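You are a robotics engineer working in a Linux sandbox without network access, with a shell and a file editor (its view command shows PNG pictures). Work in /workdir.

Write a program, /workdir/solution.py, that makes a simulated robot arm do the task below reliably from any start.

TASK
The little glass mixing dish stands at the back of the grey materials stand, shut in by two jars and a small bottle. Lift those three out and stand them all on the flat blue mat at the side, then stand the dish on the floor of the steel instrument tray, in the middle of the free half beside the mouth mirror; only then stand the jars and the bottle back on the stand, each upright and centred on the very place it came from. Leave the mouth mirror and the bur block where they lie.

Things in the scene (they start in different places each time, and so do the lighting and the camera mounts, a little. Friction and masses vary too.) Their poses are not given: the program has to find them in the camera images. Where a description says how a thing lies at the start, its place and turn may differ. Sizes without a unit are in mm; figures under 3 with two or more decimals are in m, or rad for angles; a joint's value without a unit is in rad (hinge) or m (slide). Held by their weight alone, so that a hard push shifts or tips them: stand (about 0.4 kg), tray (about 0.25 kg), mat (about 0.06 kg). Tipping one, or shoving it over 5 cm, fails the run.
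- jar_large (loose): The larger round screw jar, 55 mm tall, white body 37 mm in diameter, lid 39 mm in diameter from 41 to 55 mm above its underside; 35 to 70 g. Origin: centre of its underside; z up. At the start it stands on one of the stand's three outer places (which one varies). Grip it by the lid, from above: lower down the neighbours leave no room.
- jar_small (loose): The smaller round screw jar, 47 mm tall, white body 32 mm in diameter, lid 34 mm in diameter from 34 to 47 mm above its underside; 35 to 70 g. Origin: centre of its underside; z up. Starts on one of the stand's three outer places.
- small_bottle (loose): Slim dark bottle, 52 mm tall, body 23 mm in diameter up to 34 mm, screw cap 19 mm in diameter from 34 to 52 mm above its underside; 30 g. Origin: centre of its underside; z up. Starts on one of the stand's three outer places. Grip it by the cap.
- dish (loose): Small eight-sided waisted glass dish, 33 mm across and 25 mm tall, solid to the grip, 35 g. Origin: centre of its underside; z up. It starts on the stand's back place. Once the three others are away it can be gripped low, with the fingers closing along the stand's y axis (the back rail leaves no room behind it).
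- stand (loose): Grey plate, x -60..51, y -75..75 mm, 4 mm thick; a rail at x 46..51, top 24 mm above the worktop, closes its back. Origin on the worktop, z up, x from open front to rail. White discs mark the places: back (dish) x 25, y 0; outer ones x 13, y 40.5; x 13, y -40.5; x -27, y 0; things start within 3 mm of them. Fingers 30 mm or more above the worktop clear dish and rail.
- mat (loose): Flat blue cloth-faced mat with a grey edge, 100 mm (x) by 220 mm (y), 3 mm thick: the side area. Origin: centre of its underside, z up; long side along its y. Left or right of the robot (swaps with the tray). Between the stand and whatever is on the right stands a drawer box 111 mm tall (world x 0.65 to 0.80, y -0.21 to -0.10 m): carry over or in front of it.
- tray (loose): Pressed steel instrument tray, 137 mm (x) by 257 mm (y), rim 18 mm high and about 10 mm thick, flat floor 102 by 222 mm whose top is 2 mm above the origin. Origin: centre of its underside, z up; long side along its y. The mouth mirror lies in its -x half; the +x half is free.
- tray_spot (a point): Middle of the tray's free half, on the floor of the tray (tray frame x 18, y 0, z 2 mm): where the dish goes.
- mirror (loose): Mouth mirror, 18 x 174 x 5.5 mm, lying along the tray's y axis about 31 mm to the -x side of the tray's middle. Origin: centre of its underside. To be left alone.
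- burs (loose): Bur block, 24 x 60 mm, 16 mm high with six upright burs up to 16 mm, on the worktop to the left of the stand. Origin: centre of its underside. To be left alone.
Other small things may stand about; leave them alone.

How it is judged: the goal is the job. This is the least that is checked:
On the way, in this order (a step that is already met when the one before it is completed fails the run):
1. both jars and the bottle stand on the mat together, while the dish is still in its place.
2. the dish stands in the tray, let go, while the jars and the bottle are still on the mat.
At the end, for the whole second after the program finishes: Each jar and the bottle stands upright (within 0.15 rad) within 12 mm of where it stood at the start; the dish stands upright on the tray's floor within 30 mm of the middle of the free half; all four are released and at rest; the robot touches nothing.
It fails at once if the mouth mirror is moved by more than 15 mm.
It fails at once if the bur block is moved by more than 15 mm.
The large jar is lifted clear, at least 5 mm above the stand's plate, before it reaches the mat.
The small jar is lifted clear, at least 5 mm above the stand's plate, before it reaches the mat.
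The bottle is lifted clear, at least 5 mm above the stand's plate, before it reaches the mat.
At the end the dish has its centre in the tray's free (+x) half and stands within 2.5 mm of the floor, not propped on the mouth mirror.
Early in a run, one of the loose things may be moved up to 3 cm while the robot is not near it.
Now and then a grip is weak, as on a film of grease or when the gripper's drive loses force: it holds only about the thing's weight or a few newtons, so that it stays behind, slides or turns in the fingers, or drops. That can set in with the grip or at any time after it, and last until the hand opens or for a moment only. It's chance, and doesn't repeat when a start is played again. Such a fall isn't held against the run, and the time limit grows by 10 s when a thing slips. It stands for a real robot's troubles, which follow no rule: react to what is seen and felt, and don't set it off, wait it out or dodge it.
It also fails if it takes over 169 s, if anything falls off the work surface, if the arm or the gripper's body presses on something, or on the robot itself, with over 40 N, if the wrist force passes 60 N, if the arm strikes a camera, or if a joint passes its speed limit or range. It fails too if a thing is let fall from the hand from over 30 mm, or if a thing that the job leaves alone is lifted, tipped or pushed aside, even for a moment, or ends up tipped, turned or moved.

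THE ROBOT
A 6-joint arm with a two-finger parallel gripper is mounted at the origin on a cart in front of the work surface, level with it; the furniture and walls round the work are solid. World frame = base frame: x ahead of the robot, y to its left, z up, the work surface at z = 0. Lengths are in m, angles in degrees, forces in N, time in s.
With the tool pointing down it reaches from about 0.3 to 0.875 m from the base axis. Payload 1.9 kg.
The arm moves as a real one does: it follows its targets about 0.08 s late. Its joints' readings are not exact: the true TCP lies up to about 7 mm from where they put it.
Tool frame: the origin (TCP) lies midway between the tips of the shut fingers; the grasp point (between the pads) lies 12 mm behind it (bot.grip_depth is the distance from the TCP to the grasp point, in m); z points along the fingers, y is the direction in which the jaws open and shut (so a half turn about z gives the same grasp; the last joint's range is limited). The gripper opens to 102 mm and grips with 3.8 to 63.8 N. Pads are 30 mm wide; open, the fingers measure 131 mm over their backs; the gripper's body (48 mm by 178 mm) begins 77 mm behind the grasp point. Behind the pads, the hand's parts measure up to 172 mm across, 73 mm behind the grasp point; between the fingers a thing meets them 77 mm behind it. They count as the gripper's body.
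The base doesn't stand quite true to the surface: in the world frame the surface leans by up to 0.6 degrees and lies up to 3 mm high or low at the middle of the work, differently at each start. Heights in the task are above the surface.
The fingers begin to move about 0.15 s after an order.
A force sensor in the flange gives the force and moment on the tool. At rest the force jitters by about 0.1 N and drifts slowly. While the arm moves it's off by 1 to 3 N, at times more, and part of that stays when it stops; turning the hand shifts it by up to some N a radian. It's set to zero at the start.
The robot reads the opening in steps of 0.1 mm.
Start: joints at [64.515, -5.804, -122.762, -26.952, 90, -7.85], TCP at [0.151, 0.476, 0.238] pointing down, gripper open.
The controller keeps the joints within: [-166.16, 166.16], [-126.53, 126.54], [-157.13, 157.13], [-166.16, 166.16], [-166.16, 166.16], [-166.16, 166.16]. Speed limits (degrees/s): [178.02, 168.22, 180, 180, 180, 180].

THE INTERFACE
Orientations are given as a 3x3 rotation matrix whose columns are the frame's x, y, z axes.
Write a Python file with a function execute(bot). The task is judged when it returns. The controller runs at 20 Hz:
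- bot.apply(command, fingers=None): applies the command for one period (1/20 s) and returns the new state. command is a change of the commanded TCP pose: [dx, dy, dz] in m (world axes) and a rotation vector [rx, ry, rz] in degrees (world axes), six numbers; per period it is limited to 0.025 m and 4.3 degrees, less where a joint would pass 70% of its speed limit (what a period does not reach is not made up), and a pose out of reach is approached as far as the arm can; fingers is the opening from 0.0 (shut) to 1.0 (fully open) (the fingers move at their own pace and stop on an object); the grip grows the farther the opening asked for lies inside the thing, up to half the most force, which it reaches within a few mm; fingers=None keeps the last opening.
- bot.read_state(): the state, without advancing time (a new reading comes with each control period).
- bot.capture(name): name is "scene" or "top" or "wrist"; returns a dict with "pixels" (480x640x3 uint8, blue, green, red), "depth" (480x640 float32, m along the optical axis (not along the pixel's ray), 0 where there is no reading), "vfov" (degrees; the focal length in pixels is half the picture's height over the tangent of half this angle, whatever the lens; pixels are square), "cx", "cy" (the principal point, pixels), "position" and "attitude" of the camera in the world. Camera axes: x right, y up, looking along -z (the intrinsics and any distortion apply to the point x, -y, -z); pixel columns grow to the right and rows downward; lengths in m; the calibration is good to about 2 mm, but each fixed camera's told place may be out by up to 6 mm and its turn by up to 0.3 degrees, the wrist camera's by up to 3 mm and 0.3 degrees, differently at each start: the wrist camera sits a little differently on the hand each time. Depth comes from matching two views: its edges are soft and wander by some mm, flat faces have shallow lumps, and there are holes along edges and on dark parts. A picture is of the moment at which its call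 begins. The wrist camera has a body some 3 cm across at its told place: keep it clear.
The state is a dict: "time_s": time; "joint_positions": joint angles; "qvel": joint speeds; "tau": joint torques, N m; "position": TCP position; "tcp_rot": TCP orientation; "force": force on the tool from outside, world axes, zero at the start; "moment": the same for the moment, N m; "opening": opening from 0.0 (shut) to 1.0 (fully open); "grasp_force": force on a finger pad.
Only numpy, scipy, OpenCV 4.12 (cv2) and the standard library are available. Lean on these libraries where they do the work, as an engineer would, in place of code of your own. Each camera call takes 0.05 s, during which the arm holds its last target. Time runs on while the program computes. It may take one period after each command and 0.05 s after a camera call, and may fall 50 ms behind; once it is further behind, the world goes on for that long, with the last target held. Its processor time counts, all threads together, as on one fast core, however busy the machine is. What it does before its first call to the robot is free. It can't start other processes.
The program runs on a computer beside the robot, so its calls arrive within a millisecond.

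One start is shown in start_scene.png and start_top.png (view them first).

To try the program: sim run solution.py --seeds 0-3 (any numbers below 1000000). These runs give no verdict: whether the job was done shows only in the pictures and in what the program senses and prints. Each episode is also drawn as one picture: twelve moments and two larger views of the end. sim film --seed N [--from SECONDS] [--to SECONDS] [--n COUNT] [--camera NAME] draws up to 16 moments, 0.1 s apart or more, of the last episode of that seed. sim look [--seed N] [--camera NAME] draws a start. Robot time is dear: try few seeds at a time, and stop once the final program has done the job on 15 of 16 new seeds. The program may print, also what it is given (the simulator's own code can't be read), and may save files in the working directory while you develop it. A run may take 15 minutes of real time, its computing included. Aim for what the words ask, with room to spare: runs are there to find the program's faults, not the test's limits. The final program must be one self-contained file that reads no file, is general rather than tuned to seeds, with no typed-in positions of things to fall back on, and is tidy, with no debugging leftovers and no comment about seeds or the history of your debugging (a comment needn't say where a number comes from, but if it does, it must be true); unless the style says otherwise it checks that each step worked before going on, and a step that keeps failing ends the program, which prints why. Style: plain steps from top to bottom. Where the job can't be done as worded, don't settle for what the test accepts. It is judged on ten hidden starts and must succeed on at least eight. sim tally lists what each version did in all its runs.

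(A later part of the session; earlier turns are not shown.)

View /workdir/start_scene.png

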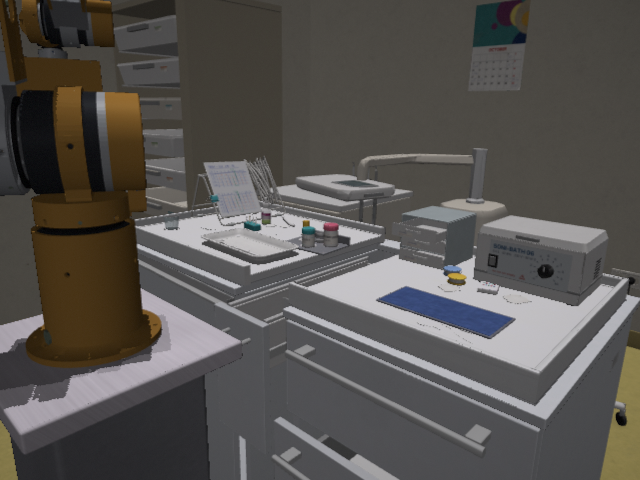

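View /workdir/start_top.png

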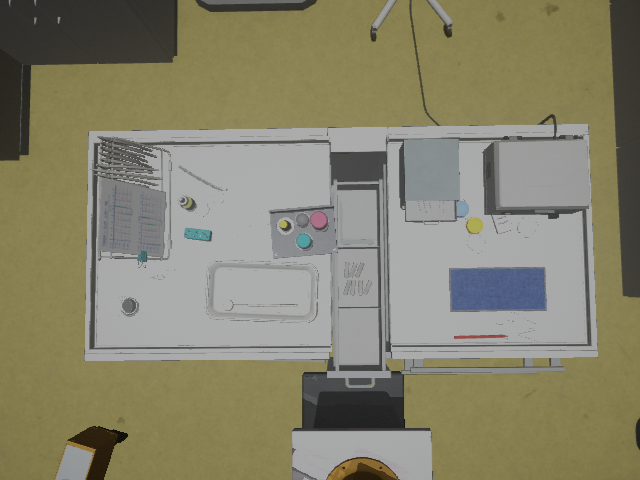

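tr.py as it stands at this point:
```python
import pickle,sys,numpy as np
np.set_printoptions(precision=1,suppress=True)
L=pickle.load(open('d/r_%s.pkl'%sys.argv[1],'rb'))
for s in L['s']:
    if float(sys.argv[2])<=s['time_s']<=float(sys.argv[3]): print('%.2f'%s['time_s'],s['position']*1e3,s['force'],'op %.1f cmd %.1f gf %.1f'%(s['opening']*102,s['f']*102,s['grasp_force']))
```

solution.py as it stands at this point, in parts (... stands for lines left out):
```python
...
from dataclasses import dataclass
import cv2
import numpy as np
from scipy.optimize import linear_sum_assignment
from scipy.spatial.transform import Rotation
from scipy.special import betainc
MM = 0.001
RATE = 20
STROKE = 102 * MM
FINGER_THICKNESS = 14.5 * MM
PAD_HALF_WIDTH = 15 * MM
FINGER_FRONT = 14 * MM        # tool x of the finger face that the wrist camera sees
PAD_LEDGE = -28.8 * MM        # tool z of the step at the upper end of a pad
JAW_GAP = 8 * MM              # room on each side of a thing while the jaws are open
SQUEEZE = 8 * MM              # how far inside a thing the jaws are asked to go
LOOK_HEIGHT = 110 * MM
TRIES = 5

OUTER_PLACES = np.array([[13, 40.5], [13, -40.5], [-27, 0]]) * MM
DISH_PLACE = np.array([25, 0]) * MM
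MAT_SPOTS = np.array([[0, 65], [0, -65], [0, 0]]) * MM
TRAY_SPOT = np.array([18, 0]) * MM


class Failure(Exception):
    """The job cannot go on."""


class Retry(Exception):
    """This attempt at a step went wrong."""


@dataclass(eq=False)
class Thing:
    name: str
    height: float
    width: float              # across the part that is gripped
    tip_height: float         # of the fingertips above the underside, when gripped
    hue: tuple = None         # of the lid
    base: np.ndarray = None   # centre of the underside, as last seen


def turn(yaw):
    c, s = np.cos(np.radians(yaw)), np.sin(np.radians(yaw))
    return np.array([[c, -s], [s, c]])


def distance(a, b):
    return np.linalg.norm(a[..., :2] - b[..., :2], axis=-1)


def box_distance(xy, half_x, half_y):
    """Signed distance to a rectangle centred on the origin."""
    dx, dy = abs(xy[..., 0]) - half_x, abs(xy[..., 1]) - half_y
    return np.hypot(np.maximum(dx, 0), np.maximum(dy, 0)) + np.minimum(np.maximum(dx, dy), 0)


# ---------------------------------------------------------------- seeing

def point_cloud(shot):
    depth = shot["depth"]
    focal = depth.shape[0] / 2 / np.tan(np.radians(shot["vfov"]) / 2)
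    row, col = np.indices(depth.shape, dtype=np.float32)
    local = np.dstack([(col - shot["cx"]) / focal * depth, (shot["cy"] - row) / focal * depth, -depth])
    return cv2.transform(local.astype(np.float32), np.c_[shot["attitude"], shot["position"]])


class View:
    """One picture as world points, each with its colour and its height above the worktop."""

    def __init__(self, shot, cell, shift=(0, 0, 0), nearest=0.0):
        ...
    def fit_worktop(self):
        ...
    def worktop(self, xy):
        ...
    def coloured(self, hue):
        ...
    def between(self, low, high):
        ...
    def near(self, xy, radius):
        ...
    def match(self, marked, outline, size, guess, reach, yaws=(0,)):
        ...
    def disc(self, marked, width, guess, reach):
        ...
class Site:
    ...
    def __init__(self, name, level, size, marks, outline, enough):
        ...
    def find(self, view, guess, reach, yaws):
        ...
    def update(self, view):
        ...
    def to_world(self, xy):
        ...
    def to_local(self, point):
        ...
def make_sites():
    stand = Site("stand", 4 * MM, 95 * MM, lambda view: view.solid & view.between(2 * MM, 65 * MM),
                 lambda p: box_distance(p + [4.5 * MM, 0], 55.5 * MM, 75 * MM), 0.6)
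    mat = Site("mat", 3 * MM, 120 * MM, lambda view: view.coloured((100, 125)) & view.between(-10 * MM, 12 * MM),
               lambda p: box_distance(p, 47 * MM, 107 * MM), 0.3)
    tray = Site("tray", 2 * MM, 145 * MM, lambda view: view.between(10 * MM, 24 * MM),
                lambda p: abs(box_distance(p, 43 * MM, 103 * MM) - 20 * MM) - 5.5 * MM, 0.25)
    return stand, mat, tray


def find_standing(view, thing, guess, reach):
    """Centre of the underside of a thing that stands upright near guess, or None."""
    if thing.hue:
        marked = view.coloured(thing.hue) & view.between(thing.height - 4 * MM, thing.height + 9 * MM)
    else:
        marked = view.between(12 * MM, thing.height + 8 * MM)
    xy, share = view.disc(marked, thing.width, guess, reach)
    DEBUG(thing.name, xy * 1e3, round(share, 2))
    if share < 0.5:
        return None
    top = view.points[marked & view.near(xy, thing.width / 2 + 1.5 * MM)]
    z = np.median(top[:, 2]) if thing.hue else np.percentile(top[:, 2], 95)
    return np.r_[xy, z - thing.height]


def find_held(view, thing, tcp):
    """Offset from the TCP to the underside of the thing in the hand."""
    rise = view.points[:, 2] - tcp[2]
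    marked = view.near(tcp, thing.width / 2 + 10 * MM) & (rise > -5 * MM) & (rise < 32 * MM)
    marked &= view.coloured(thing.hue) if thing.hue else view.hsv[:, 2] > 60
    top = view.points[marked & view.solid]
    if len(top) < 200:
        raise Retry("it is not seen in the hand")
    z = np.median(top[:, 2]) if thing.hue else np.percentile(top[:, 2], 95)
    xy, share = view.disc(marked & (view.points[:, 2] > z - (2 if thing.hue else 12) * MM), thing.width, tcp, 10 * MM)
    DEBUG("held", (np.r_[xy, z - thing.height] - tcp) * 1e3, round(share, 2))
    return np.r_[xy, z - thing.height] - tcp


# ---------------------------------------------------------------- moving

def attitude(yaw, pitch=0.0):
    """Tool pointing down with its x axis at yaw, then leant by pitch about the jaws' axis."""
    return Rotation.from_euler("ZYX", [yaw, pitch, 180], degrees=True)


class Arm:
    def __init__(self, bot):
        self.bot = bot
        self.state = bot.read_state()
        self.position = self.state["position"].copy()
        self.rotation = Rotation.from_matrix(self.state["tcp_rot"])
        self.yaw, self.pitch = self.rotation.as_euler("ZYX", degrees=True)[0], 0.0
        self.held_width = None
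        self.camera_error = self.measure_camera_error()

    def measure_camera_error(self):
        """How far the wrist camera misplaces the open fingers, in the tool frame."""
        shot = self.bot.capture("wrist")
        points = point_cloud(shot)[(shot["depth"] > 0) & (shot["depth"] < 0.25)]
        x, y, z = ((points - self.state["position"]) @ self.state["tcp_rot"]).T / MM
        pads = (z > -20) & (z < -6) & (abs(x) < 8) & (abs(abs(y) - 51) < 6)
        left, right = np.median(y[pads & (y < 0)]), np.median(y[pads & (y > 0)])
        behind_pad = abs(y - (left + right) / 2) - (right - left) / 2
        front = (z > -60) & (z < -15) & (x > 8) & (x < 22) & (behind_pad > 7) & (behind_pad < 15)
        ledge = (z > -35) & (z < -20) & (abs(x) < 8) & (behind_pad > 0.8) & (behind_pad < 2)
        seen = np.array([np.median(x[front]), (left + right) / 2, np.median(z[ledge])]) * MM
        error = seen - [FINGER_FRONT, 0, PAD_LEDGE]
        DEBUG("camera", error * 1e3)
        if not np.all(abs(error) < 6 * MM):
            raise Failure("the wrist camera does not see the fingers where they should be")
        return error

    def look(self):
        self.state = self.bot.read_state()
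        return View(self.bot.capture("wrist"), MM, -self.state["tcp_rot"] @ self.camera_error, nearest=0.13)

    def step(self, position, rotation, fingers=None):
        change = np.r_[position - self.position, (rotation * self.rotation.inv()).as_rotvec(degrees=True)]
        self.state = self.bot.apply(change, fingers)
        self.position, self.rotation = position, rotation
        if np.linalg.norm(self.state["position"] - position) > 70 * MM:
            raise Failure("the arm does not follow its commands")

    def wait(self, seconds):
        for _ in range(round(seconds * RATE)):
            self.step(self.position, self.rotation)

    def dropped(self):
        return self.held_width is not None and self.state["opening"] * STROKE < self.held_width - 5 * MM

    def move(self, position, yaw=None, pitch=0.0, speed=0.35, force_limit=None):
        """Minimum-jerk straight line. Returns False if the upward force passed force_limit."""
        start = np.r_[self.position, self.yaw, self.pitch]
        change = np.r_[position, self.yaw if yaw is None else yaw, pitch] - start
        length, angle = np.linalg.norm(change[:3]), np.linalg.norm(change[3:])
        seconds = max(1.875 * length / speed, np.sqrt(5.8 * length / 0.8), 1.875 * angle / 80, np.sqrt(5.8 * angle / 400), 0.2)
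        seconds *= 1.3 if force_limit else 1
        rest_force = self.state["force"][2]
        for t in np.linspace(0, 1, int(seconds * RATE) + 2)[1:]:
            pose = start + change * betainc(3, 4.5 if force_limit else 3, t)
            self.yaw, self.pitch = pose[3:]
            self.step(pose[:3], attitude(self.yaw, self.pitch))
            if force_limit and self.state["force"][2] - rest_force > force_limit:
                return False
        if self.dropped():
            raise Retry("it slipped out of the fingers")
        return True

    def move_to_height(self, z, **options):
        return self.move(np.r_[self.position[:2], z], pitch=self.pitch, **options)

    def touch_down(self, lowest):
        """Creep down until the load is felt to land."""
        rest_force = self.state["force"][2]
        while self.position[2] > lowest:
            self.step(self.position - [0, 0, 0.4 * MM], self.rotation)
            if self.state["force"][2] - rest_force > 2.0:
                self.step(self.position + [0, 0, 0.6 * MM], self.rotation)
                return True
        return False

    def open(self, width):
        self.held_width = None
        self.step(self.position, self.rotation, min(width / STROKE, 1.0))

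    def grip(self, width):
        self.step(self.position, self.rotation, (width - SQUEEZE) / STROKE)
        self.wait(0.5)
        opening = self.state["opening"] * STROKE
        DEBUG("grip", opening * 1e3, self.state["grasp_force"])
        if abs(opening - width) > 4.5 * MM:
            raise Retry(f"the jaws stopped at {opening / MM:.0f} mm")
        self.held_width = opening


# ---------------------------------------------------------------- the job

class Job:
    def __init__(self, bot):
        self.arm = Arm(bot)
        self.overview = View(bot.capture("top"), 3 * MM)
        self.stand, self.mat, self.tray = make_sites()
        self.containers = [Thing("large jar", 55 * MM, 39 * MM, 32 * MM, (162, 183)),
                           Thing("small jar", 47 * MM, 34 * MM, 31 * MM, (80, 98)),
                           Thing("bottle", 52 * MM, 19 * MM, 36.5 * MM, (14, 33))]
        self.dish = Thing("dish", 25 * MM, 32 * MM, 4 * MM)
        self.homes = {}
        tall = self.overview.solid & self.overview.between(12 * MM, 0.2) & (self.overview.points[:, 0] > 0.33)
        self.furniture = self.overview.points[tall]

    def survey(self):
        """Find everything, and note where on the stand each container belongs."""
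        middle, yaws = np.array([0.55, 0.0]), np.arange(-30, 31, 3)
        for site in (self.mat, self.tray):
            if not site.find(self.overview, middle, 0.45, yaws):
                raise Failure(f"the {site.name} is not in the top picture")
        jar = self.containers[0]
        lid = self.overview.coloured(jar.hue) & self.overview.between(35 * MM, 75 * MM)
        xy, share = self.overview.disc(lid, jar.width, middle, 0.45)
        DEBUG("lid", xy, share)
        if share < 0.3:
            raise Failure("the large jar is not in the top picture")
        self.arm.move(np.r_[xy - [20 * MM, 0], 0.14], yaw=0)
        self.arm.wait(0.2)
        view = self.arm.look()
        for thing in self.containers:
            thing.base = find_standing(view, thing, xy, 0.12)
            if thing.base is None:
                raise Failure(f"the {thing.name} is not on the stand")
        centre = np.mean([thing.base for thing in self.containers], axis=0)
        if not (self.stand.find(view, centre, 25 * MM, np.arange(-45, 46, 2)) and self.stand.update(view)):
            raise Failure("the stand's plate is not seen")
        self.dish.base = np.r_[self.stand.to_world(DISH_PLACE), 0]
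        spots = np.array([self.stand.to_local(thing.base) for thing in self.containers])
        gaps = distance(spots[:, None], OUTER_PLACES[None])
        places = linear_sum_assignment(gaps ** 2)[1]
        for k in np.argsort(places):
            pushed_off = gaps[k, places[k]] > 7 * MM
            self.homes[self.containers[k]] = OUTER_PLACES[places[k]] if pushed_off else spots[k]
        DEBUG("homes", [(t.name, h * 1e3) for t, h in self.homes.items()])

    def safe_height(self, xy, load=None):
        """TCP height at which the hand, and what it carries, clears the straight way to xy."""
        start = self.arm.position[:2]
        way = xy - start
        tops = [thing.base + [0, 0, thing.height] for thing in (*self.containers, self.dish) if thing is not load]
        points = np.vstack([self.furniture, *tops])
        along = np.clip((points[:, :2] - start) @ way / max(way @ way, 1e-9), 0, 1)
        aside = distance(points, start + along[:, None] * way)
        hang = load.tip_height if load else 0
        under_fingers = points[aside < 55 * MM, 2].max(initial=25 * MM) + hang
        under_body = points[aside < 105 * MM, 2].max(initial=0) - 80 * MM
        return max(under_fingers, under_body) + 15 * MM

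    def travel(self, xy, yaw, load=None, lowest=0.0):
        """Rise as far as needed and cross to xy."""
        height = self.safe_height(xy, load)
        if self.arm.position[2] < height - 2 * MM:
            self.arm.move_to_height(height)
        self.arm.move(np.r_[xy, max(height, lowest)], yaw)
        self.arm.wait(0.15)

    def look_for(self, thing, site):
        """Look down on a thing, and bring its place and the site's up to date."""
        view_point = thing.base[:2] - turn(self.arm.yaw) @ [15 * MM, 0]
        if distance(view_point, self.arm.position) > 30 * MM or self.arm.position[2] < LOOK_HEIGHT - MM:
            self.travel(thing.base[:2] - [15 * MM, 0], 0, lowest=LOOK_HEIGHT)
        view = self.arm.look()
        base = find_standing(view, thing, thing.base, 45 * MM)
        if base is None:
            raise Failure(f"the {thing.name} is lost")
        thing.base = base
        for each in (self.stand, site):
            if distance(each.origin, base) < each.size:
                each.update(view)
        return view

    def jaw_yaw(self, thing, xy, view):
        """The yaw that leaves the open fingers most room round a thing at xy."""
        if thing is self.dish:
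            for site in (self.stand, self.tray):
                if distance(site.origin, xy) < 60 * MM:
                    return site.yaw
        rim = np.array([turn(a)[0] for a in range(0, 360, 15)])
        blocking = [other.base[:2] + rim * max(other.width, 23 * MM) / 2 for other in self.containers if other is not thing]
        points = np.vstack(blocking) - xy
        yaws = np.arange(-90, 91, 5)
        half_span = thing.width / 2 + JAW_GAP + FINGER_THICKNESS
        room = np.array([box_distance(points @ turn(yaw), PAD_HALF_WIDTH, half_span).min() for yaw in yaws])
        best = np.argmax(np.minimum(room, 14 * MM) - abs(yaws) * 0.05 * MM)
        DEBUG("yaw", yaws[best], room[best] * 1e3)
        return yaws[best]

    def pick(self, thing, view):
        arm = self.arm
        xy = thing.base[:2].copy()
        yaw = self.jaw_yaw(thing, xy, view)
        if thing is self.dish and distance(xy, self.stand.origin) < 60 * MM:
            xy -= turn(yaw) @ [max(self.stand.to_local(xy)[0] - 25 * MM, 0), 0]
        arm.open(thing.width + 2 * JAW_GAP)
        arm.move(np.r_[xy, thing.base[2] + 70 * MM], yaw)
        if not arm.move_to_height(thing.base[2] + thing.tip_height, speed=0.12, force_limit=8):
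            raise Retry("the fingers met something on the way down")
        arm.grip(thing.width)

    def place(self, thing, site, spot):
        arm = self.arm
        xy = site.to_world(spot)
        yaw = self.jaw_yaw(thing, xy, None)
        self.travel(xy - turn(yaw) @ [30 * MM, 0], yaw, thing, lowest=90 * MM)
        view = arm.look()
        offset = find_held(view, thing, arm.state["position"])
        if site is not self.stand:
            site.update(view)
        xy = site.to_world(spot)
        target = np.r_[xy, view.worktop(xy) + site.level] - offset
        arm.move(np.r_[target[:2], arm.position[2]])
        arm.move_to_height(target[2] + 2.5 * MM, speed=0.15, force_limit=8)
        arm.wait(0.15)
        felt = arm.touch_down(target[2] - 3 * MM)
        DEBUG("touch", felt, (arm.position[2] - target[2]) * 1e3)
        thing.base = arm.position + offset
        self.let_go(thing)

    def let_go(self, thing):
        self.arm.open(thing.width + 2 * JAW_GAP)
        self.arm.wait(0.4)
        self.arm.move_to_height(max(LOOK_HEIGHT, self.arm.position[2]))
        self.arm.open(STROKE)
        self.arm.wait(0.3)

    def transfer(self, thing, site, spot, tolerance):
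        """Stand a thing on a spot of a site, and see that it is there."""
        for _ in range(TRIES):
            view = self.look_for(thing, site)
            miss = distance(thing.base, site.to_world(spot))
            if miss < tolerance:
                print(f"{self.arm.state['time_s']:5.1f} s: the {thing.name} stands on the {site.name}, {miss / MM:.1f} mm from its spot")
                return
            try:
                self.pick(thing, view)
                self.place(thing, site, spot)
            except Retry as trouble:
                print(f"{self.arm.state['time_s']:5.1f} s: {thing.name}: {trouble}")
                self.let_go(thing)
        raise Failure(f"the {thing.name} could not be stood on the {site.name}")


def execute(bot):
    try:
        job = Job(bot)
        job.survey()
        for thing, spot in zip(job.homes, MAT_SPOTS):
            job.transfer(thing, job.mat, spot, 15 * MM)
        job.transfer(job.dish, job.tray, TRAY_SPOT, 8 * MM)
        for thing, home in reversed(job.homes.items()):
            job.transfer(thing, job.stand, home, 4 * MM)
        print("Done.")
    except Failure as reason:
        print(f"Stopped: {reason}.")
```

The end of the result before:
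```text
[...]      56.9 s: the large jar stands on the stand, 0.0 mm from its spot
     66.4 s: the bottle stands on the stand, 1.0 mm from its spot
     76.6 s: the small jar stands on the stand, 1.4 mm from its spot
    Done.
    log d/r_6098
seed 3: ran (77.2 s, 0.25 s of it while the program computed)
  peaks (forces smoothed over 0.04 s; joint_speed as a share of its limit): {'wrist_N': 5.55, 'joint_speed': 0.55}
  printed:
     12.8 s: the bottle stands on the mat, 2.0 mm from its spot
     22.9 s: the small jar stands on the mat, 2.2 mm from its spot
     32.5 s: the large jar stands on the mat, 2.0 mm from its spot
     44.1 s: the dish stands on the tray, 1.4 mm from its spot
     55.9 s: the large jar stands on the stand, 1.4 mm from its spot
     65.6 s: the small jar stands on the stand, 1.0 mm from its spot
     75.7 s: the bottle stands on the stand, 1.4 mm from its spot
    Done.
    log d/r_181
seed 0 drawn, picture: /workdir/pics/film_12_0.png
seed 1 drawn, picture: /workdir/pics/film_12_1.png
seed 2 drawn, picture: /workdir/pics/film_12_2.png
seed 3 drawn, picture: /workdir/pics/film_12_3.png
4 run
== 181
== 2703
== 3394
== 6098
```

```bash
cd /workdir; grep -h -E "camera|homes|touch|held|yaw| 0.00 " d/r_181.txt d/r_3394.txt; grep -h -E "camera|homes" d/r_2703.txt d/r_6098.txt; grep -h "grip" d/r_*.txt | awk '{print $3}' | sort -n | tr '\n' ' '; for n in "large jar" "small jar" bottle dish stand mat tray; do echo $n $(grep -h -E "^ *[0-9.]+ $n \[" d/r_*.txt | awk '{print $NF}' | sort -n | head -5); done; python3 tr.py 181 5.5 6.6
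```

View /workdir/pics/film_12_3.png

```text
  0.00 camera [ 1.1  0.5 -1.7]
  0.00 mat [421. 273.] 0 0.96
  0.00 tray [ 490. -225.] -6 0.74
  0.00 lid [0.6 0.2] 0.8031496
  3.15 homes [('bottle', array([11.9, 41.4])), ('small jar', array([ 13.6, -39.8])), ('large jar', array([-25.5,  -1.7]))]
  4.17 yaw 20 14.23
  6.12 yaw 0 182.78
  8.47 held [  1.    0.  -36.9] 0.89
 11.17 touch True -1.30
 14.42 yaw -15 14.42
 16.47 yaw 0 79.00
 18.72 held [  2.    0.  -31.2] 0.83
 21.27 touch True -0.50
 24.07 yaw 0 114.00
 26.12 yaw 45 14.78
 28.27 held [  1.    1.  -32.1] 0.84
 30.87 touch True -0.90
 39.77 held [ 2.  0. -4.] 0.87
 42.37 touch True -0.50
 46.92 yaw -50 16.33
 49.57 yaw 0 114.00
 51.72 held [  1.    0.  -32.4] 0.83
 54.32 touch True -0.90
 57.22 yaw 0 77.00
 59.27 yaw -15 15.65
 61.37 held [  0.    0.  -31.6] 0.82
 64.02 touch True -1.30
 67.37 yaw 0 167.23
 69.32 yaw 20 15.39
 71.52 held [  0.    0.  -37.2] 0.92
 74.17 touch True -1.30
  0.00 camera [-0.5 -1.5 -0.2]
  0.00 mat [424. 318.] 0 0.96
  0.00 tray [ 460. -309.] 0 0.76
  0.00 lid [0.6 0.2] 0.83989495
  3.20 homes [('small jar', array([15.1, 38.9])), ('large jar', array([ 12.9, -42.4])), ('bottle', array([-27.,   0.]))]
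  4.26 yaw 5 13.87
  6.31 yaw 0 167.99
  8.56 held [  1.    1.  -30.8] 0.83
 11.01 touch True -0.50
 14.11 yaw 0 27.50
 16.16 yaw 0 68.99
 18.41 held [  1.    1.  -31.8] 0.83
 20.81 touch True -0.10
 23.61 yaw 0 115.50
 25.56 yaw 0 12.99
 27.71 held [  1.    1.  -36.8] 0.9
 30.16 touch True -0.50
 40.01 held [ 2.   0.  -3.7] 0.84
 42.51 touch True -0.10
 47.71 yaw 0 12.99
 49.66 yaw 0 118.49
 51.56 held [  1.    0.  -37.1] 0.88
 53.91 touch True -0.50
 56.81 yaw 0 67.99
 58.86 yaw 0 25.51
 60.91 held [  0.    1.  -32.3] 0.84
 63.31 touch True -0.10
 66.51 yaw 0 137.14
 68.56 yaw 15 14.90
 70.56 held [  1.   1. -31.] 0.84
 72.86 touch True -0.10
  0.00 camera [-0.8  1.3 -0.6]
  3.45 homes [('large jar', array([10.7, 41.8])), ('bottle', array([ 12.2, -38.5])), ('small jar', array([-27.8,   1.2]))]
  0.00 camera [-1.6  1.1  0.5]
  3.40 homes [('small jar', array([13. , 40.6])), ('bottle', array([ 13.3, -38.8])), ('large jar', array([-27.2,   1.1]))]
17.96 17.96 17.96 17.96 17.96 18.10 18.10 18.10 31.20 31.33 31.60 31.60 33.22 33.22 33.36 33.36 33.36 33.36 33.36 33.36 38.22 38.22 38.22 38.22 38.22 38.22 38.36 38.36 large jar 0.79 0.79 0.8 0.8 0.8
small jar 0.74 0.76 0.77 0.77 0.78
bottle 0.58 0.62 0.64 0.64 0.65
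dish 0.71 0.74 0.74 0.74 0.77
stand 0.65 0.65 0.67 0.67 0.67
mat 0.49 0.54 0.56 0.59 0.6
tray 0.54 0.55 0.55 0.55 0.55
5.52 [616.5 212.1  33.5] [ 0.7 -1.  -0.7] op 35.0 cmd 35.0 gf 0.0
5.57 [616.8 212.1  33.8] [ 0.7 -1.1 -0.5] op 35.0 cmd 35.0 gf 0.0
5.62 [616.9 212.1  34.1] [ 0.9 -1.3 -1.1] op 35.0 cmd 11.0 gf 0.0
5.67 [617.  212.2  34.5] [ 0.5 -1.3 -0.5] op 35.0 cmd 11.0 gf 0.0
5.72 [617.1 212.2  34.7] [ 0.9 -1.1 -0.5] op 35.0 cmd 11.0 gf 0.0
5.77 [617.2 212.2  34.8] [ 0.8 -1.1 -0.3] op 28.5 cmd 11.0 gf 0.0
5.82 [617.2 212.2  34.8] [ 1.3 -1.8 -0.5] op 18.2 cmd 11.0 gf 30.9
5.87 [617.2 212.2  34.8] [ 1.  -1.3 -0.8] op 18.1 cmd 11.0 gf 31.6
5.92 [617.2 212.2  34.8] [ 0.8 -1.3 -1.1] op 18.1 cmd 11.0 gf 31.6
5.97 [617.2 212.2  34.8] [ 0.8 -1.  -1. ] op 18.1 cmd 11.0 gf 31.6
6.02 [617.2 212.2  34.8] [ 0.8 -1.  -1.2] op 18.1 cmd 11.0 gf 31.6
6.07 [617.2 212.2  34.8] [ 0.6 -1.1 -1.1] op 18.1 cmd 11.0 gf 31.6
6.12 [617.2 212.2  34.8] [ 0.7 -1.2 -1. ] op 18.1 cmd 11.0 gf 31.6
6.17 [617.1 212.2  34.8] [ 0.8 -1.  -1. ] op 18.1 cmd 11.0 gf 31.6
6.22 [617.2 212.2  34.9] [ 0.3 -1.3 -1.1] op 18.1 cmd 11.0 gf 31.6
6.27 [617.3 212.2  35.5] [ 0.8 -0.9 -1.1] op 18.1 cmd 11.0 gf 31.6
6.32 [617.  212.1  36.7] [ 0.4 -0.9 -2.1] op 18.1 cmd 11.0 gf 31.6
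6.37 [616.6 212.1  39.7] [-0.1 -0.7 -2.5] op 18.1 cmd 11.0 gf 31.6
6.42 [616.4 212.   44.8] [ 0.4 -1.3 -2.4] op 18.1 cmd 11.0 gf 31.6
6.47 [616.4 212.   52.1] [ 0.7 -1.3 -2.4] op 18.1 cmd 11.0 gf 31.6
6.52 [616.4 211.9  60.9] [-0.5 -1.3 -2.3] op 18.1 cmd 11.0 gf 31.6
6.57 [616.4 211.9  70.6] [ 0.  -0.6 -1.3] op 18.1 cmd 11.0 gf 31.6
```

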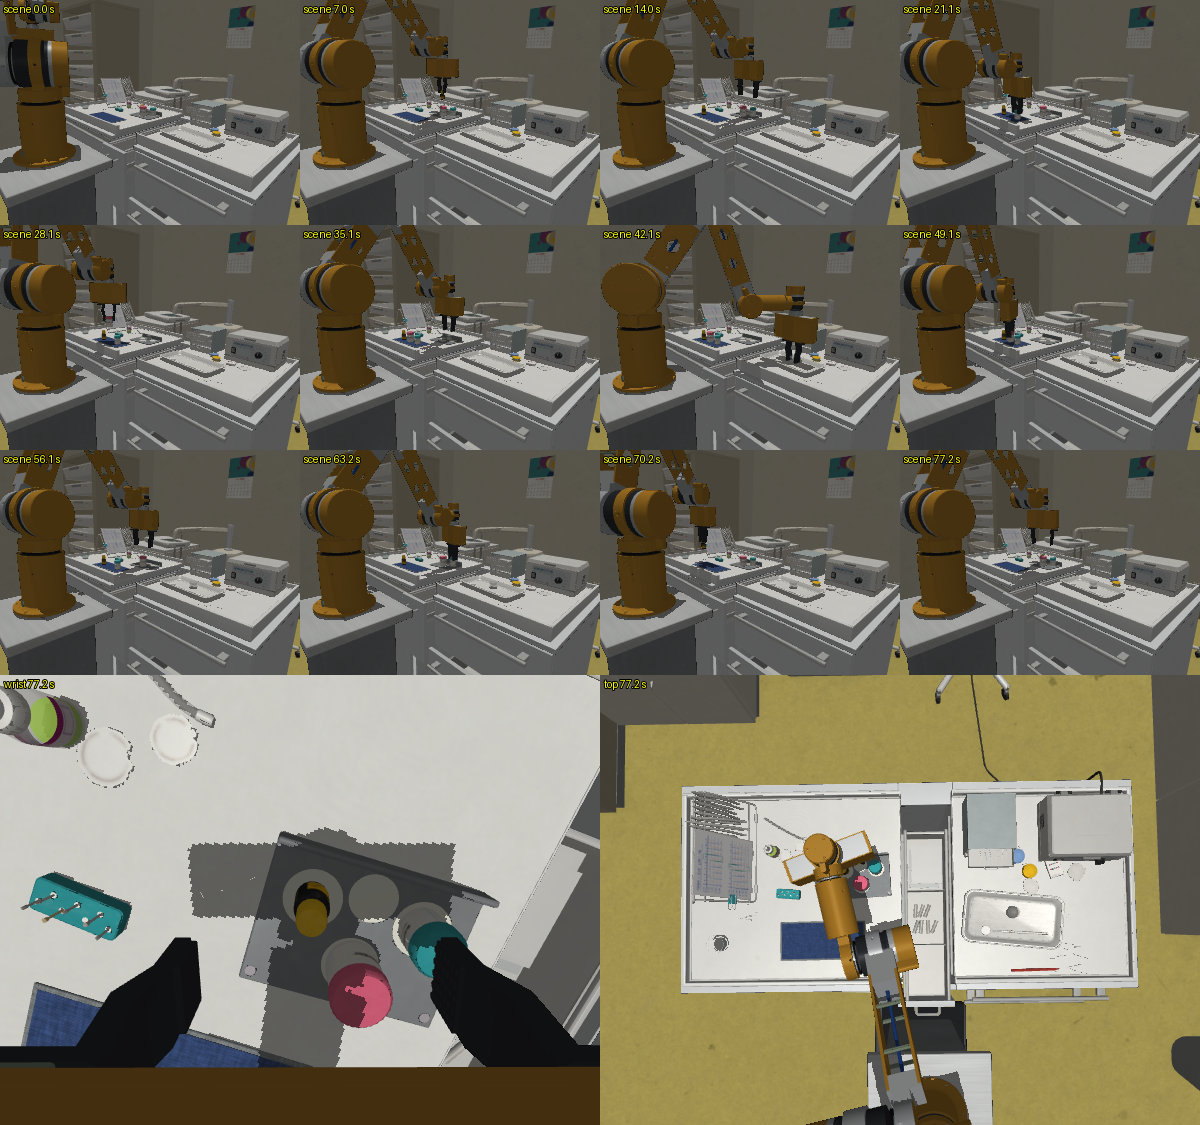

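```bash
cd /workdir; python3 - <<'E'
s=open('solution.py').read()
a=s.index("def find_standing"); b=s.index("# ---------------------------------------------------------------- moving")
s=s[:a]+'''def find_standing(view, thing, guess, reach):
    """Centre of the underside of a thing that stands on end near guess, or None."""
    if thing.hue:
        marked = view.coloured(thing.hue) & view.between(thing.height - 4 * MM, thing.height + 10 * MM)
    else:
        marked = view.between(13 * MM, thing.height + 8 * MM)
    xy, share = view.disc(marked, thing.width, guess, reach)
    DEBUG(thing.name, xy * 1e3, round(share, 2))
    if share < 0.45:
        return None
    top = view.points[marked & view.near(xy, thing.width / 2 + 1.5 * MM), 2]
    base = np.r_[xy, np.percentile(top, 50 if thing.hue else 95) - thing.height]
    return base if base[2] > view.worktop(xy) - 3 * MM else None


def find_lying(view, thing, guess, reach, others):
    """The point under the middle of a thing on its side and the heading of its top, or None."""
    raised = view.solid & view.between(0.65 * thing.girth, thing.girth + 20 * MM)
    for other in others:
        raised &= ~view.near(other.base, other.girth / 2 + 2 * MM)
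    crest = raised & (view.height > thing.girth - 7 * MM)
    if thing.hue:
        crest &= view.coloured(thing.hue)
    lid = view.disc(crest, 0.6 * thing.width, guess, reach)[0]
    if np.count_nonzero(crest & view.near(lid, thing.width / 2)) < 50:
        return None
    xy, heading, share = view.match(raised, lambda p: box_distance(p, thing.height / 2, 0.45 * thing.girth),
                                    np.hypot(thing.height, thing.girth) / 2, lid, thing.height / 2, np.arange(-90, 90, 3))
    DEBUG("lying", thing.name, xy * 1e3, heading, round(share, 2))
    middle = view.points[raised & view.near(xy, 5 * MM), 2]
    if share < 0.4 or len(middle) < 10:
        return None
    if (lid - xy) @ direction(heading) < 0:
        heading += 180
    return np.r_[xy, np.percentile(middle, 80) - thing.girth], heading


def find_held(view, thing, state):
    """Underside of the thing in the hand, in the tool frame, and the pitch that sets it upright; or None."""
    chosen = view.solid & view.near(state["position"], thing.width / 2 + 15 * MM)
    chosen &= view.coloured(thing.hue) if thing.hue else view.hsv[:, 2] > 45
    points = (view.points[chosen] - state["position"]) @ state["tcp_rot"]
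    points = points[(points[:, 2] < 8 * MM) & (points[:, 2] > -40 * MM) & (abs(points[:, 1]) < thing.width / 2 - 2 * MM)]
    if len(points) < 200:
        return None
    fits = []
    for lean in range(-30, 31):
        along, down = (points[:, ::2] @ turn(-lean)).T
        counts, edges = np.histogram(down, bins=400, range=(-60 * MM, 40 * MM))
        counts = np.convolve(counts, np.bartlett(9), "same")
        fits.append((counts.max(), lean, edges[counts.argmax()]))
    _, lean, level = max(fits)
    along, down = (points[:, ::2] @ turn(-lean)).T
    centre = np.percentile(along[abs(down - level) < 1.2 * MM], [1, 99]).mean()
    x, z = turn(-lean) @ [centre, level + thing.height]
    DEBUG("held", np.array([x, z]) * 1e3, lean)
    return np.array([x, 0, z]), -lean


'''+s[b:]
a=s.index("    def step(self");
s=s[:a]+'''    def step(self, position, rotation, fingers=None):
        change = np.r_[position - self.position, (rotation * self.rotation.inv()).as_rotvec(degrees=True)]
        self.state = self.bot.apply(change, fingers)
        self.position, self.rotation = position, rotation
        if np.linalg.norm(self.state["position"] - position) > 70 * MM:
            raise Failure("the arm does not follow its commands")
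        if self.load and self.state["opening"] * STROKE > self.empty_opening:
            self.load.base = np.r_[self.state["position"][:2], self.load.base[2]]

    def wait(self, seconds):
        for _ in range(round(seconds * RATE)):
            self.step(self.position, self.rotation)

    def check_load(self):
        if self.load and self.state["opening"] * STROKE <= self.empty_opening:
            raise Retry("it slipped out of the fingers")

    def glide(self, position, yaw, pitch, speed, softness):
        """Step along a smooth straight line; the greater the softness, the gentler the arrival."""
        start = np.r_[self.position, self.yaw, self.pitch]
        change = np.r_[position, yaw, pitch] - start
        length, angle = np.linalg.norm(change[:3]), np.linalg.norm(change[3:])
        seconds = max(1.9 * length / speed, np.sqrt(length / 0.14), angle / 42, np.sqrt(angle / 70), 0.2)
        for t in np.linspace(0, 1, int(seconds * softness * RATE) + 2)[1:]:
            pose = start + change * betainc(3, 3 * softness, t)
            self.yaw, self.pitch = pose[3:]
            self.step(pose[:3], attitude(self.yaw, self.pitch))
            yield

    def move(self, xy=None, z=None, yaw=None, pitch=None):
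        """Go to a pose; what is not given stays as it is."""
        position = np.r_[self.position[:2] if xy is None else xy, self.position[2] if z is None else z]
        for _ in self.glide(position, self.yaw if yaw is None else yaw, self.pitch if pitch is None else pitch, 0.35, 1):
            pass
        self.check_load()

    def lower(self, z):
        """Go straight down to z. Returns False if something was met on the way."""
        rest_force = self.state["force"][2]
        for _ in self.glide(np.r_[self.position[:2], z], self.yaw, self.pitch, 0.15, 1.4):
            self.check_load()
            if self.state["force"][2] - rest_force > 6:
                self.step(self.state["position"].copy(), self.rotation)
                return False
        return True

    def touch_down(self, z):
        """Lower the load, creeping over the last millimetres round z, until it is felt to land."""
        if not self.lower(z + 2.5 * MM):
            return
        self.wait(0.15)
        rest_force = self.state["force"][2]
        while self.position[2] > z - 3 * MM:
            self.step(self.position - [0, 0, 0.4 * MM], self.rotation)
            if self.state["force"][2] - rest_force > 2:
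                self.step(self.position + [0, 0, 0.6 * MM], self.rotation)
                break
        DEBUG("touch", (self.position[2] - z) * 1e3)

    def open(self, width):
        self.load = None
        self.step(self.position, self.rotation, min(width / STROKE, 1.0))

    def take(self, thing, grasp):
        """Come down round a thing and grip it."""
        self.jaws = grasp.width + 2 * grasp.gap
        self.open(self.jaws)
        self.move(grasp.tcp[:2], yaw=grasp.yaw, pitch=grasp.pitch)
        if not self.lower(grasp.tcp[2]):
            raise Retry("the fingers met something on the way down")
        self.step(self.position, self.rotation, (grasp.width - SQUEEZE) / STROKE)
        self.wait(0.45)
        opening = self.state["opening"] * STROKE
        DEBUG("grip", opening * 1e3, self.state["grasp_force"])
        if abs(opening - grasp.width) > 5 * MM or self.state["grasp_force"] < WEAK_GRIP:
            raise Retry(f"poor grip, {self.state['grasp_force']:.1f} N at {opening / MM:.0f} mm")
        self.load, self.empty_opening = thing, grasp.width - SQUEEZE + 2 * MM

    def let_go(self):
        """Open the jaws and withdraw to where the camera can see the result."""
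        self.open(self.jaws)
        self.wait(0.35)
        self.move(z=max(LOOK_HEIGHT, self.position[2]))
        self.open(STROKE)
        self.move(pitch=0)


# ---------------------------------------------------------------- the job

class Job:
    def __init__(self, bot):
        self.arm = Arm(bot)
        self.overview = View(bot.capture("top"), 3 * MM)
        self.stand, self.mat, self.tray = make_sites()
        self.containers = [Thing("large jar", 55 * MM, 39 * MM, 38 * MM, 32 * MM, (162, 183)),
                           Thing("small jar", 47 * MM, 34 * MM, 33 * MM, 31 * MM, (80, 98)),
                           Thing("bottle", 52 * MM, 19 * MM, 23 * MM, 36.5 * MM, (14, 33))]
        self.dish = Thing("dish", 25 * MM, 32 * MM, 31 * MM, 4 * MM)
        self.furniture = None

    def say(self, text):
        print(f"{self.arm.state['time_s']:5.1f} s: {text}")

    def survey(self):
        """Find everything. Returns each container's place in the stand's frame, the front one last."""
        top, middle = self.overview, np.array([0.55, 0.0])
        for site in (self.mat, self.tray):
            if not site.find(top, middle, 0.45, np.arange(-39, 40, 3)):
                raise Failure(f"the {site.name} is not in the top picture")
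        jar = self.containers[0]
        jar_xy, share = top.disc(top.coloured(jar.hue) & top.between(35 * MM, 75 * MM), jar.width, middle, 0.45)
        if share < 0.3:
            raise Failure("the large jar is not in the top picture")

        self.arm.move(jar_xy - [20 * MM, 0], 0.14, yaw=0)
        self.arm.wait(0.2)
        view = self.arm.look()
        for thing in self.containers:
            thing.base = find_standing(view, thing, jar_xy, 0.12)
            if thing.base is None:
                raise Failure(f"the {thing.name} is not on the stand")
        centre = np.mean([thing.base for thing in self.containers], axis=0)
        if not (self.stand.find(view, centre, 25 * MM, np.arange(-45, 46, 2)) and self.stand.update(view)):
            raise Failure("the stand's plate is not seen")
        self.dish.base = np.r_[self.stand.to_world(DISH_PLACE), centre[2]]
        fixed = top.solid & top.between(12 * MM, 0.2) & ~top.near(centre, 70 * MM) & ~top.near((0, 0), 0.3)
        self.furniture = top.points[fixed]

        spots = np.array([self.stand.to_local(thing.base) for thing in self.containers])
        gaps = distance(OUTER_PLACES[:, None], spots[None])
        homes = {}
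        for place, k in zip(*linear_sum_assignment(gaps ** 2)):
            pushed_off_its_disc = gaps[place, k] > 7 * MM
            homes[self.containers[k]] = OUTER_PLACES[place] if pushed_off_its_disc else spots[k]
        DEBUG("homes", [(t.name, h * 1e3) for t, h in homes.items()])
        return homes

    # ------------------------------------------------------------ keeping clear

    def others(self, thing):
        return [other for other in (*self.containers, self.dish) if other is not thing]

    def obstacles(self, thing, xy=None, view=None):
        """Points on the tops of all that is not the thing: near xy if given, and as seen in view if given."""
        circle = np.array([direction(angle) for angle in range(0, 360, 15)])
        parts = [other.base + np.c_[circle * other.girth / 2, np.full(len(circle), other.height)] for other in self.others(thing)]
        rail = np.array([self.stand.to_world([x * MM, y * MM]) for x in (46, 51) for y in range(-78, 79, 4)])
        parts.append(np.c_[rail, self.overview.worktop(rail) + 24 * MM])
        if view is None:
            parts.append(self.furniture)
        else:
            seen = view.points[view.solid & (view.points[:, 2] > thing.base[2] + 6 * MM) & (view.height < 90 * MM)][::4]
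            parts += [seen[thing.footprint_distance(seen) > 4 * MM], self.furniture[self.furniture[:, 2] > 70 * MM]]
        points = np.vstack(parts)
        return points if xy is None else points[distance(points, xy) < 0.25]

    def safe_height(self, xy):
        """TCP height at which the hand, and what it carries, clears the straight way to xy."""
        load, start = self.arm.load, self.arm.position[:2]
        points, way = self.obstacles(load), xy - start
        along = np.clip((points[:, :2] - start) @ way / max(way @ way, 1e-9), 0, 1)
        aside = distance(points, start + along[:, None] * way)
        under_load = points[aside < 38 * MM, 2].max(initial=25 * MM) + (load.tip_height if load else 0)
        under_fingers = points[aside < (55 * MM if load else 80 * MM), 2].max(initial=0)
        under_body = points[aside < 110 * MM, 2].max(initial=0) - 80 * MM
        return max(under_load, under_fingers, under_body) + 15 * MM

    def travel(self, xy, yaw, lowest):
        """Rise as far as needed and cross to xy."""
        height = self.safe_height(xy)
        if self.arm.position[2] < height - 2 * MM:
            self.arm.move(z=height)
        self.arm.move(xy, max(height, lowest), yaw)
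        self.arm.wait(0.15)

    # ------------------------------------------------------------ finding a thing

    def locate(self, view, thing, reach):
        """Bring a thing's pose up to date. Returns whether it was seen."""
        base = find_standing(view, thing, thing.base, reach)
        if base is not None:
            thing.base, thing.heading = base, None
            return True
        pose = find_lying(view, thing, thing.base, reach, [other for other in self.others(thing) if other.heading is None])
        if pose is not None:
            thing.base, thing.heading = pose
        return pose is not None

    def search(self, thing):
        """Look from higher up all round the place where a thing was lost."""
        for offset in ([0, 0], [-0.14, 0], [0.14, 0], [0, -0.25], [0, 0.25]):
            xy = thing.base[:2] + offset - [50 * MM, 0]
            self.travel(np.clip(xy, [0.38, -0.38], [0.70, 0.38]), 0, lowest=0.2)
            if self.locate(self.arm.look(), thing, 0.35):
                return
        raise Failure(f"the {thing.name} cannot be found")

    def look_for(self, thing):
        """Look down on a thing until it is seen at rest, and note all else that is in the picture."""
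        arm = self.arm
        for _ in range(12):
            ahead = (thing.base[:2] - arm.position[:2]) @ turn(arm.yaw)
            if not (-5 * MM < ahead[0] < 70 * MM and abs(ahead[1]) < 70 * MM and abs(arm.position[2] - LOOK_HEIGHT) < 25 * MM):
                self.travel(thing.base[:2] - [15 * MM, 0], 0, lowest=LOOK_HEIGHT)
            view, expected = arm.look(), thing.base
            if not self.locate(view, thing, 60 * MM):
                self.search(thing)
            elif distance(thing.base, expected) < 2 * MM:
                break
            arm.wait(0.25)
        else:
            raise Failure(f"the {thing.name} does not come to rest")
        for site in (self.stand, self.mat, self.tray):
            if distance(site.origin, thing.base) < 0.8 * site.size:
                site.update(view)
        for other in self.others(thing):
            base = find_standing(view, other, other.base, 35 * MM) if other.hue and distance(other.base, thing.base) < 0.12 else None
            if base is not None:
                other.base = base
        return view

    # ------------------------------------------------------------ moving a thing that stands

    def grasp_standing(self, thing, base, view=None):
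        """The grasp from above that leaves most room round a thing standing at base."""
        tcp = base + [0, 0, thing.tip_height]
        if thing is self.dish and distance(base, self.tray.to_world(TRAY_SPOT)) < 10 * MM:
            return Grasp(tcp, self.tray.yaw, thing.width)
        if thing is self.dish and distance(base, self.stand.to_world(DISH_PLACE)) < 10 * MM:
            towards_rail = max(self.stand.to_local(base)[0] - 24 * MM, 0)
            return Grasp(tcp - np.r_[direction(self.stand.yaw) * towards_rail, 0], self.stand.yaw, thing.width)
        grasps = [Grasp(tcp, yaw, thing.width, gap=gap) for gap in (JAW_GAP, JAW_GAP / 2) for yaw in range(-90, 91, 5)]
        return roomiest(grasps, self.obstacles(thing, base, view), thing)

    def see_held(self, thing):
        """A picture, with the underside of the thing in the tool frame and the pitch that sets it upright."""
        view = self.arm.look()
        held = find_held(view, thing, self.arm.state)
        if held is None and self.arm.state["grasp_force"] < 0.1:
            raise Retry("it is no longer in the hand")
        underside, pitch = held or (np.array([0, 0, thing.tip_height]), 0)
        return view, underside, pitch if abs(pitch) > 5 else 0

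    def set_down(self, thing, base, underside, pitch):
        arm = self.arm
        tcp = base - attitude(arm.yaw, pitch).apply(underside)
        arm.move(tcp[:2], arm.position[2] + max(underside[2] - thing.tip_height, 0), pitch=pitch)
        arm.touch_down(tcp[2])
        thing.base = base

    def carry(self, thing, view, site, spot):
        """Pick a standing thing up and lower it on to a spot of a site."""
        arm, start = self.arm, thing.base
        yaw = self.grasp_standing(thing, np.r_[site.to_world(spot), start[2]])
        hover = site.to_world(spot) - direction(yaw.yaw) * (0 if site is self.stand else 20 * MM)
        arm.take(thing, self.grasp_standing(thing, start, view))
        arm.move(z=self.safe_height(hover))
        _, underside, pitch = self.see_held(thing)
        if underside[2] > thing.tip_height + 4 * MM or arm.state["grasp_force"] < WEAK_GRIP:
            self.set_down(thing, start, underside, pitch)
            raise Retry("the grip is giving way, so it was put back")
        self.travel(hover, yaw.yaw, lowest=70 * MM)
        view, underside, pitch = self.see_held(thing)
        if site is not self.stand:
            site.update(view)
        xy = site.to_world(spot)
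        arm.jaws = thing.width + 2 * yaw.gap
        self.set_down(thing, np.r_[xy, view.worktop(xy) + site.level], underside, pitch)

    # ------------------------------------------------------------ standing a fallen thing up

    def righting(self, thing, base, heading, obstacles):
        """For a thing lying at base: the room to spare, the leaning grasp, and the hand's pose once it stands.

        The hand leans over the thing's top, grips, and swings a quarter turn. The arm can only lean this far sideways.
        """
        bearing = np.degrees(np.arctan2(base[1], base[0]))
        if abs(abs(wrap(heading - bearing)) - 90) > 20 or not 0.42 < np.hypot(*base[:2]) < 0.78:
            return -np.inf, None, None
        from_underside = max(thing.height / 2 - 6 * MM, 14 * MM)
        xy = base[:2] + direction(heading) * (from_underside - thing.height / 2)
        options = []
        for yaw, sign in ((heading, 1), (heading + 180, -1)):
            yaw = bearing + wrap(yaw - bearing)
            before = Grasp(np.r_[xy, base[2] + 14 * MM], yaw, thing.girth, pitch=45 * sign)
            after = Grasp(np.r_[xy, base[2] + from_underside], yaw, thing.girth, pitch=-45 * sign)
            options.append((min(before.room(obstacles), after.room(obstacles)), before, after))
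        return max(options, key=lambda option: option[0])

    def stand_up(self, thing, view):
        """Stand a fallen thing up where it lies or, lacking room, first lay it where there is some."""
        arm = self.arm
        room, before, after = self.righting(thing, thing.base, thing.heading, self.obstacles(thing, thing.base, view))
        DEBUG("righting room", room * 1e3)
        if room > 5 * MM and thing.base[2] - view.worktop(thing.base) < 7 * MM:
            self.say(f"standing the {thing.name} up")
            arm.take(thing, before)
            arm.move(z=after.tcp[2] + 30 * MM)
            arm.move(pitch=after.pitch)
            arm.touch_down(after.tcp[2])
            return

        self.say(f"taking the fallen {thing.name} to where there is room")
        tcp = thing.base + [0, 0, thing.girth / 2 - 7 * MM]
        grasps = [Grasp(tcp + np.r_[direction(yaw) * shift * MM, 0], yaw, width, gap=gap)
                  for yaw, width in ((wrap(thing.heading, 180), thing.girth), (wrap(thing.heading + 90, 180), thing.height))
                  for shift in (0, -4, 4, -8, 8) for gap in (JAW_GAP, JAW_GAP / 2)]
        grasp = roomiest(grasps, self.obstacles(thing, thing.base, view), thing)
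        spots = [(self.mat, [0, y * MM]) for y in range(-70, 71, 14)] + [(self.stand, [-15 * MM, y * MM]) for y in (-30, 0, 30)]
        options = []
        for site, spot in spots:
            xy = site.to_world(spot)
            base, bearing = np.r_[xy, view.worktop(xy) + site.level], np.degrees(np.arctan2(xy[1], xy[0]))
            obstacles = self.obstacles(thing, xy)
            for heading in bearing + np.array([-102, -90, -78, 78, 90, 102]):
                swing = wrap(grasp.yaw + heading - thing.heading - bearing) + bearing - grasp.yaw
                offset = grasp.tcp - thing.base
                laid = Grasp(base + np.r_[turn(swing) @ offset[:2], offset[2]], grasp.yaw + swing, grasp.width)
                if abs(laid.yaw - bearing) < 120:
                    free = distance(obstacles, xy).min() - thing.height / 2 - 5 * MM
                    room = min(self.righting(thing, base, heading, obstacles)[0], laid.room(obstacles), free)
                    options.append((room, min(room, 20 * MM) - 0.02 * distance(xy, thing.base), laid, base))
        room, _, laid, base = max(options, key=lambda option: option[1])
        DEBUG("station", room * 1e3, laid)
        if room < 3 * MM:
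            raise Failure(f"there is no room to stand the {thing.name} up")
        arm.take(thing, grasp)
        self.travel(laid.tcp[:2], laid.yaw, lowest=0)
        arm.touch_down(laid.tcp[2])
        thing.base = base

    # ------------------------------------------------------------ checked steps

    def transfer(self, thing, site, spot, tolerance):
        """Work on a thing until it is seen standing on its spot. Returns whether it had to be handled."""
        for attempt in range(TRIES):
            view = self.look_for(thing)
            miss = distance(thing.base, site.to_world(spot))
            if thing.heading is None and miss < tolerance:
                if attempt:
                    self.say(f"the {thing.name} stands on the {site.name}, {miss / MM:.1f} mm from its spot")
                return attempt > 0
            try:
                if thing.heading is None:
                    self.carry(thing, view, site, spot)
                else:
                    self.stand_up(thing, view)
            except Retry as trouble:
                self.say(f"{thing.name}: {trouble}")
            self.arm.let_go()
        raise Failure(f"the {thing.name} could not be stood on the {site.name}")

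    def arrange(self, site, spots, tolerance):
        """Stand things on their spots, in the order given, until all are seen there together."""
        for _ in range(4):
            if not any([self.transfer(thing, site, spot, tolerance) for thing, spot in spots]):
                return
        raise Failure(f"things do not stay in place on the {site.name}")


def execute(bot):
    try:
        job = Job(bot)
        homes = job.survey()
        job.arrange(job.mat, list(zip(homes, MAT_SPOTS)), 15 * MM)
        job.arrange(job.tray, [(job.dish, TRAY_SPOT)], 6 * MM)
        job.arrange(job.stand, list(reversed(homes.items())), 4 * MM)
        print("Done.")
    except Failure as reason:
        print(f"Stopped: {reason}.")
'''
s=s.replace("        self.held_width = None\n        self.camera_error","        self.load, self.empty_opening, self.jaws = None, 0.0, STROKE\n        self.camera_error")
s=s.replace('''class Arm:''','''@dataclass
class Grasp:
    tcp: np.ndarray
    yaw: float
    width: float
    pitch: float = 0.0
    gap: float = JAW_GAP      # on each side of the thing while the jaws are open

    def room(self, obstacles):
        """Clearance between the open hand and the obstacle points."""
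        local = (obstacles - self.tcp) @ attitude(self.yaw, self.pitch).as_matrix()
        beyond_tips = local[:, 2]
        fingers = box_distance(local, PAD_HALF_WIDTH, self.width / 2 + self.gap + FINGER_THICKNESS)
        # Heights are known well, so a small gap under upright fingertips counts for more than one beside them.
        parts = [np.maximum(fingers, beyond_tips * (1 if self.pitch else 3)),
                 np.maximum(box_distance(local, 26 * MM, 90 * MM), beyond_tips + 83 * MM),                     # body
                 np.maximum(box_distance(local - [25 * MM, 0, 0], 80 * MM, 55 * MM), beyond_tips + 150 * MM)]  # wrist and camera
        return np.min(parts, initial=1.0)


def roomiest(grasps, obstacles, thing):
    """The grasp with most room; among those with plenty, the widest and least turned."""
    rooms = np.array([grasp.room(obstacles) for grasp in grasps])
    merits = np.minimum(rooms, 14 * MM) + [1.5 * min(grasp.gap, room + 4 * MM) - 0.05 * MM * abs(grasp.yaw) for grasp, room in zip(grasps, rooms)]
    best = np.argmax(merits)
    DEBUG("grasp", grasps[best].yaw, grasps[best].gap * 1e3, grasps[best].width * 1e3, "room", rooms[best] * 1e3)
    if rooms[best] < -MM:
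        raise Failure(f"there is no room for the fingers round the {thing.name}")
    return grasps[best]


class Arm:''')
s=s.replace('''    tip_height: float ''','''    girth: float              # across the whole thing
    tip_height: float ''')
s=s.replace('''    base: np.ndarray = None   # centre of the underside, as last seen
''','''    base: np.ndarray = None   # the point under its middle, as last known
    heading: float = None     # where its top points while it lies on its side

    def footprint_distance(self, points):
        if self.heading is None:
            return distance(points, self.base) - self.girth / 2
        return box_distance((points[:, :2] - self.base[:2]) @ turn(self.heading), self.height / 2, self.girth / 2)
''')
s=s.replace('''def distance(a, b):''','''def direction(yaw):
    return turn(yaw)[:, 0]


def wrap(angle, period=360):
    return (angle + period / 2) % period - period / 2


def distance(a, b):''')
s=s.replace("TRIES = 5","WEAK_GRIP = 5.0               # N\nTRIES = 8")
s=s.replace("[[0, 65], [0, -65], [0, 0]]","[[0, 70], [0, -70], [0, 0]]")
s=s.replace("55.5 * MM, 75 * MM), 0.6)","55.5 * MM, 75 * MM), 0.5)")
open('solution.py','w').write(s)
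E
cat > off2.py <<'E'
import pickle,glob,time,numpy as np
exec(open('solution.py').read()); DEBUG=lambda *a:None
np.set_printoptions(precision=1, suppress=True)
T=[Thing("large jar", 55 * MM, 39 * MM, 38 * MM, 32 * MM, (162, 183)),Thing("small jar", 47 * MM, 34 * MM, 33 * MM, 31 * MM, (80, 98)),Thing("bottle", 52 * MM, 19 * MM, 23 * MM, 36.5 * MM, (14, 33)),Thing("dish", 25 * MM, 32 * MM, 31 * MM, 4 * MM)]
for p in sorted(glob.glob('d/r_*.pkl')):
    L=pickle.load(open(p,'rb')); e=[l for l in L['d'] if 'camera' in l][0]; err=np.array(e.split('[')[1][:-1].split(),float)/1e3
    for c in L['c']:
        s=c['s']
        if s['grasp_force']>3:
            th=T[int(np.argmin([abs(s['opening']*102-w) for w in(38.3,33.3,18,31)]))]
            v=View(c,MM,-s['tcp_rot']@err,nearest=.13); t=time.process_time(); u,pi=find_held(v,th,s); print(th.name,u*1e3,pi,round(time.process_time()-t,3))
E
python3 off2.py
```

```text
bottle [ 0.6  0.  36.3] 0 0.007
small jar [ 1.4  0.  30.8] 1 0.008
large jar [ 2.2  0.  32. ] 0 0.009
dish [-9.2  0.  10. ] 30 0.007
large jar [ 1.8  0.  32.2] 0 0.009
small jar [ 0.3  0.  31.3] 1 0.008
bottle [ 0.4  0.  36.5] 0 0.006
large jar [ 1.7  0.  31.5] 1 0.009
bottle [ 1.4  0.  36. ] 1 0.006
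small jar [ 0.5  0.  30.5] 1 0.008
dish [-9.7  0.   9.4] 30 0.007
small jar [-0.2  0.  31. ] 1 0.008
bottle [ 0.2  0.  36.3] 1 0.006
large jar [ 1.   0.  31.8] 1 0.009
small jar [ 1.1  0.  30.5] 1 0.008
large jar [ 0.9  0.  31.5] 1 0.009
bottle [-3.2  0.  35.9] 5 0.006
dish [-9.5  0.   9.6] 28 0.008
bottle [-1.5  0.  36.5] 3 0.006
large jar [-0.8  0.  32. ] 2 0.01
small jar [ 0.6  0.  30.8] 1 0.008
small jar [ 1.3  0.  30.5] 1 0.008
bottle [-0.1  0.  36. ] 2 0.007
large jar [ 1.1  0.  31.8] 1 0.01
dish [-9.  0. 10.] 28 0.009
large jar [ 1.   0.  31.8] 0 0.009
bottle [ 1.8  0.  36.5] -1 0.005
small jar [ 0.7  0.  30.8] 1 0.008
```

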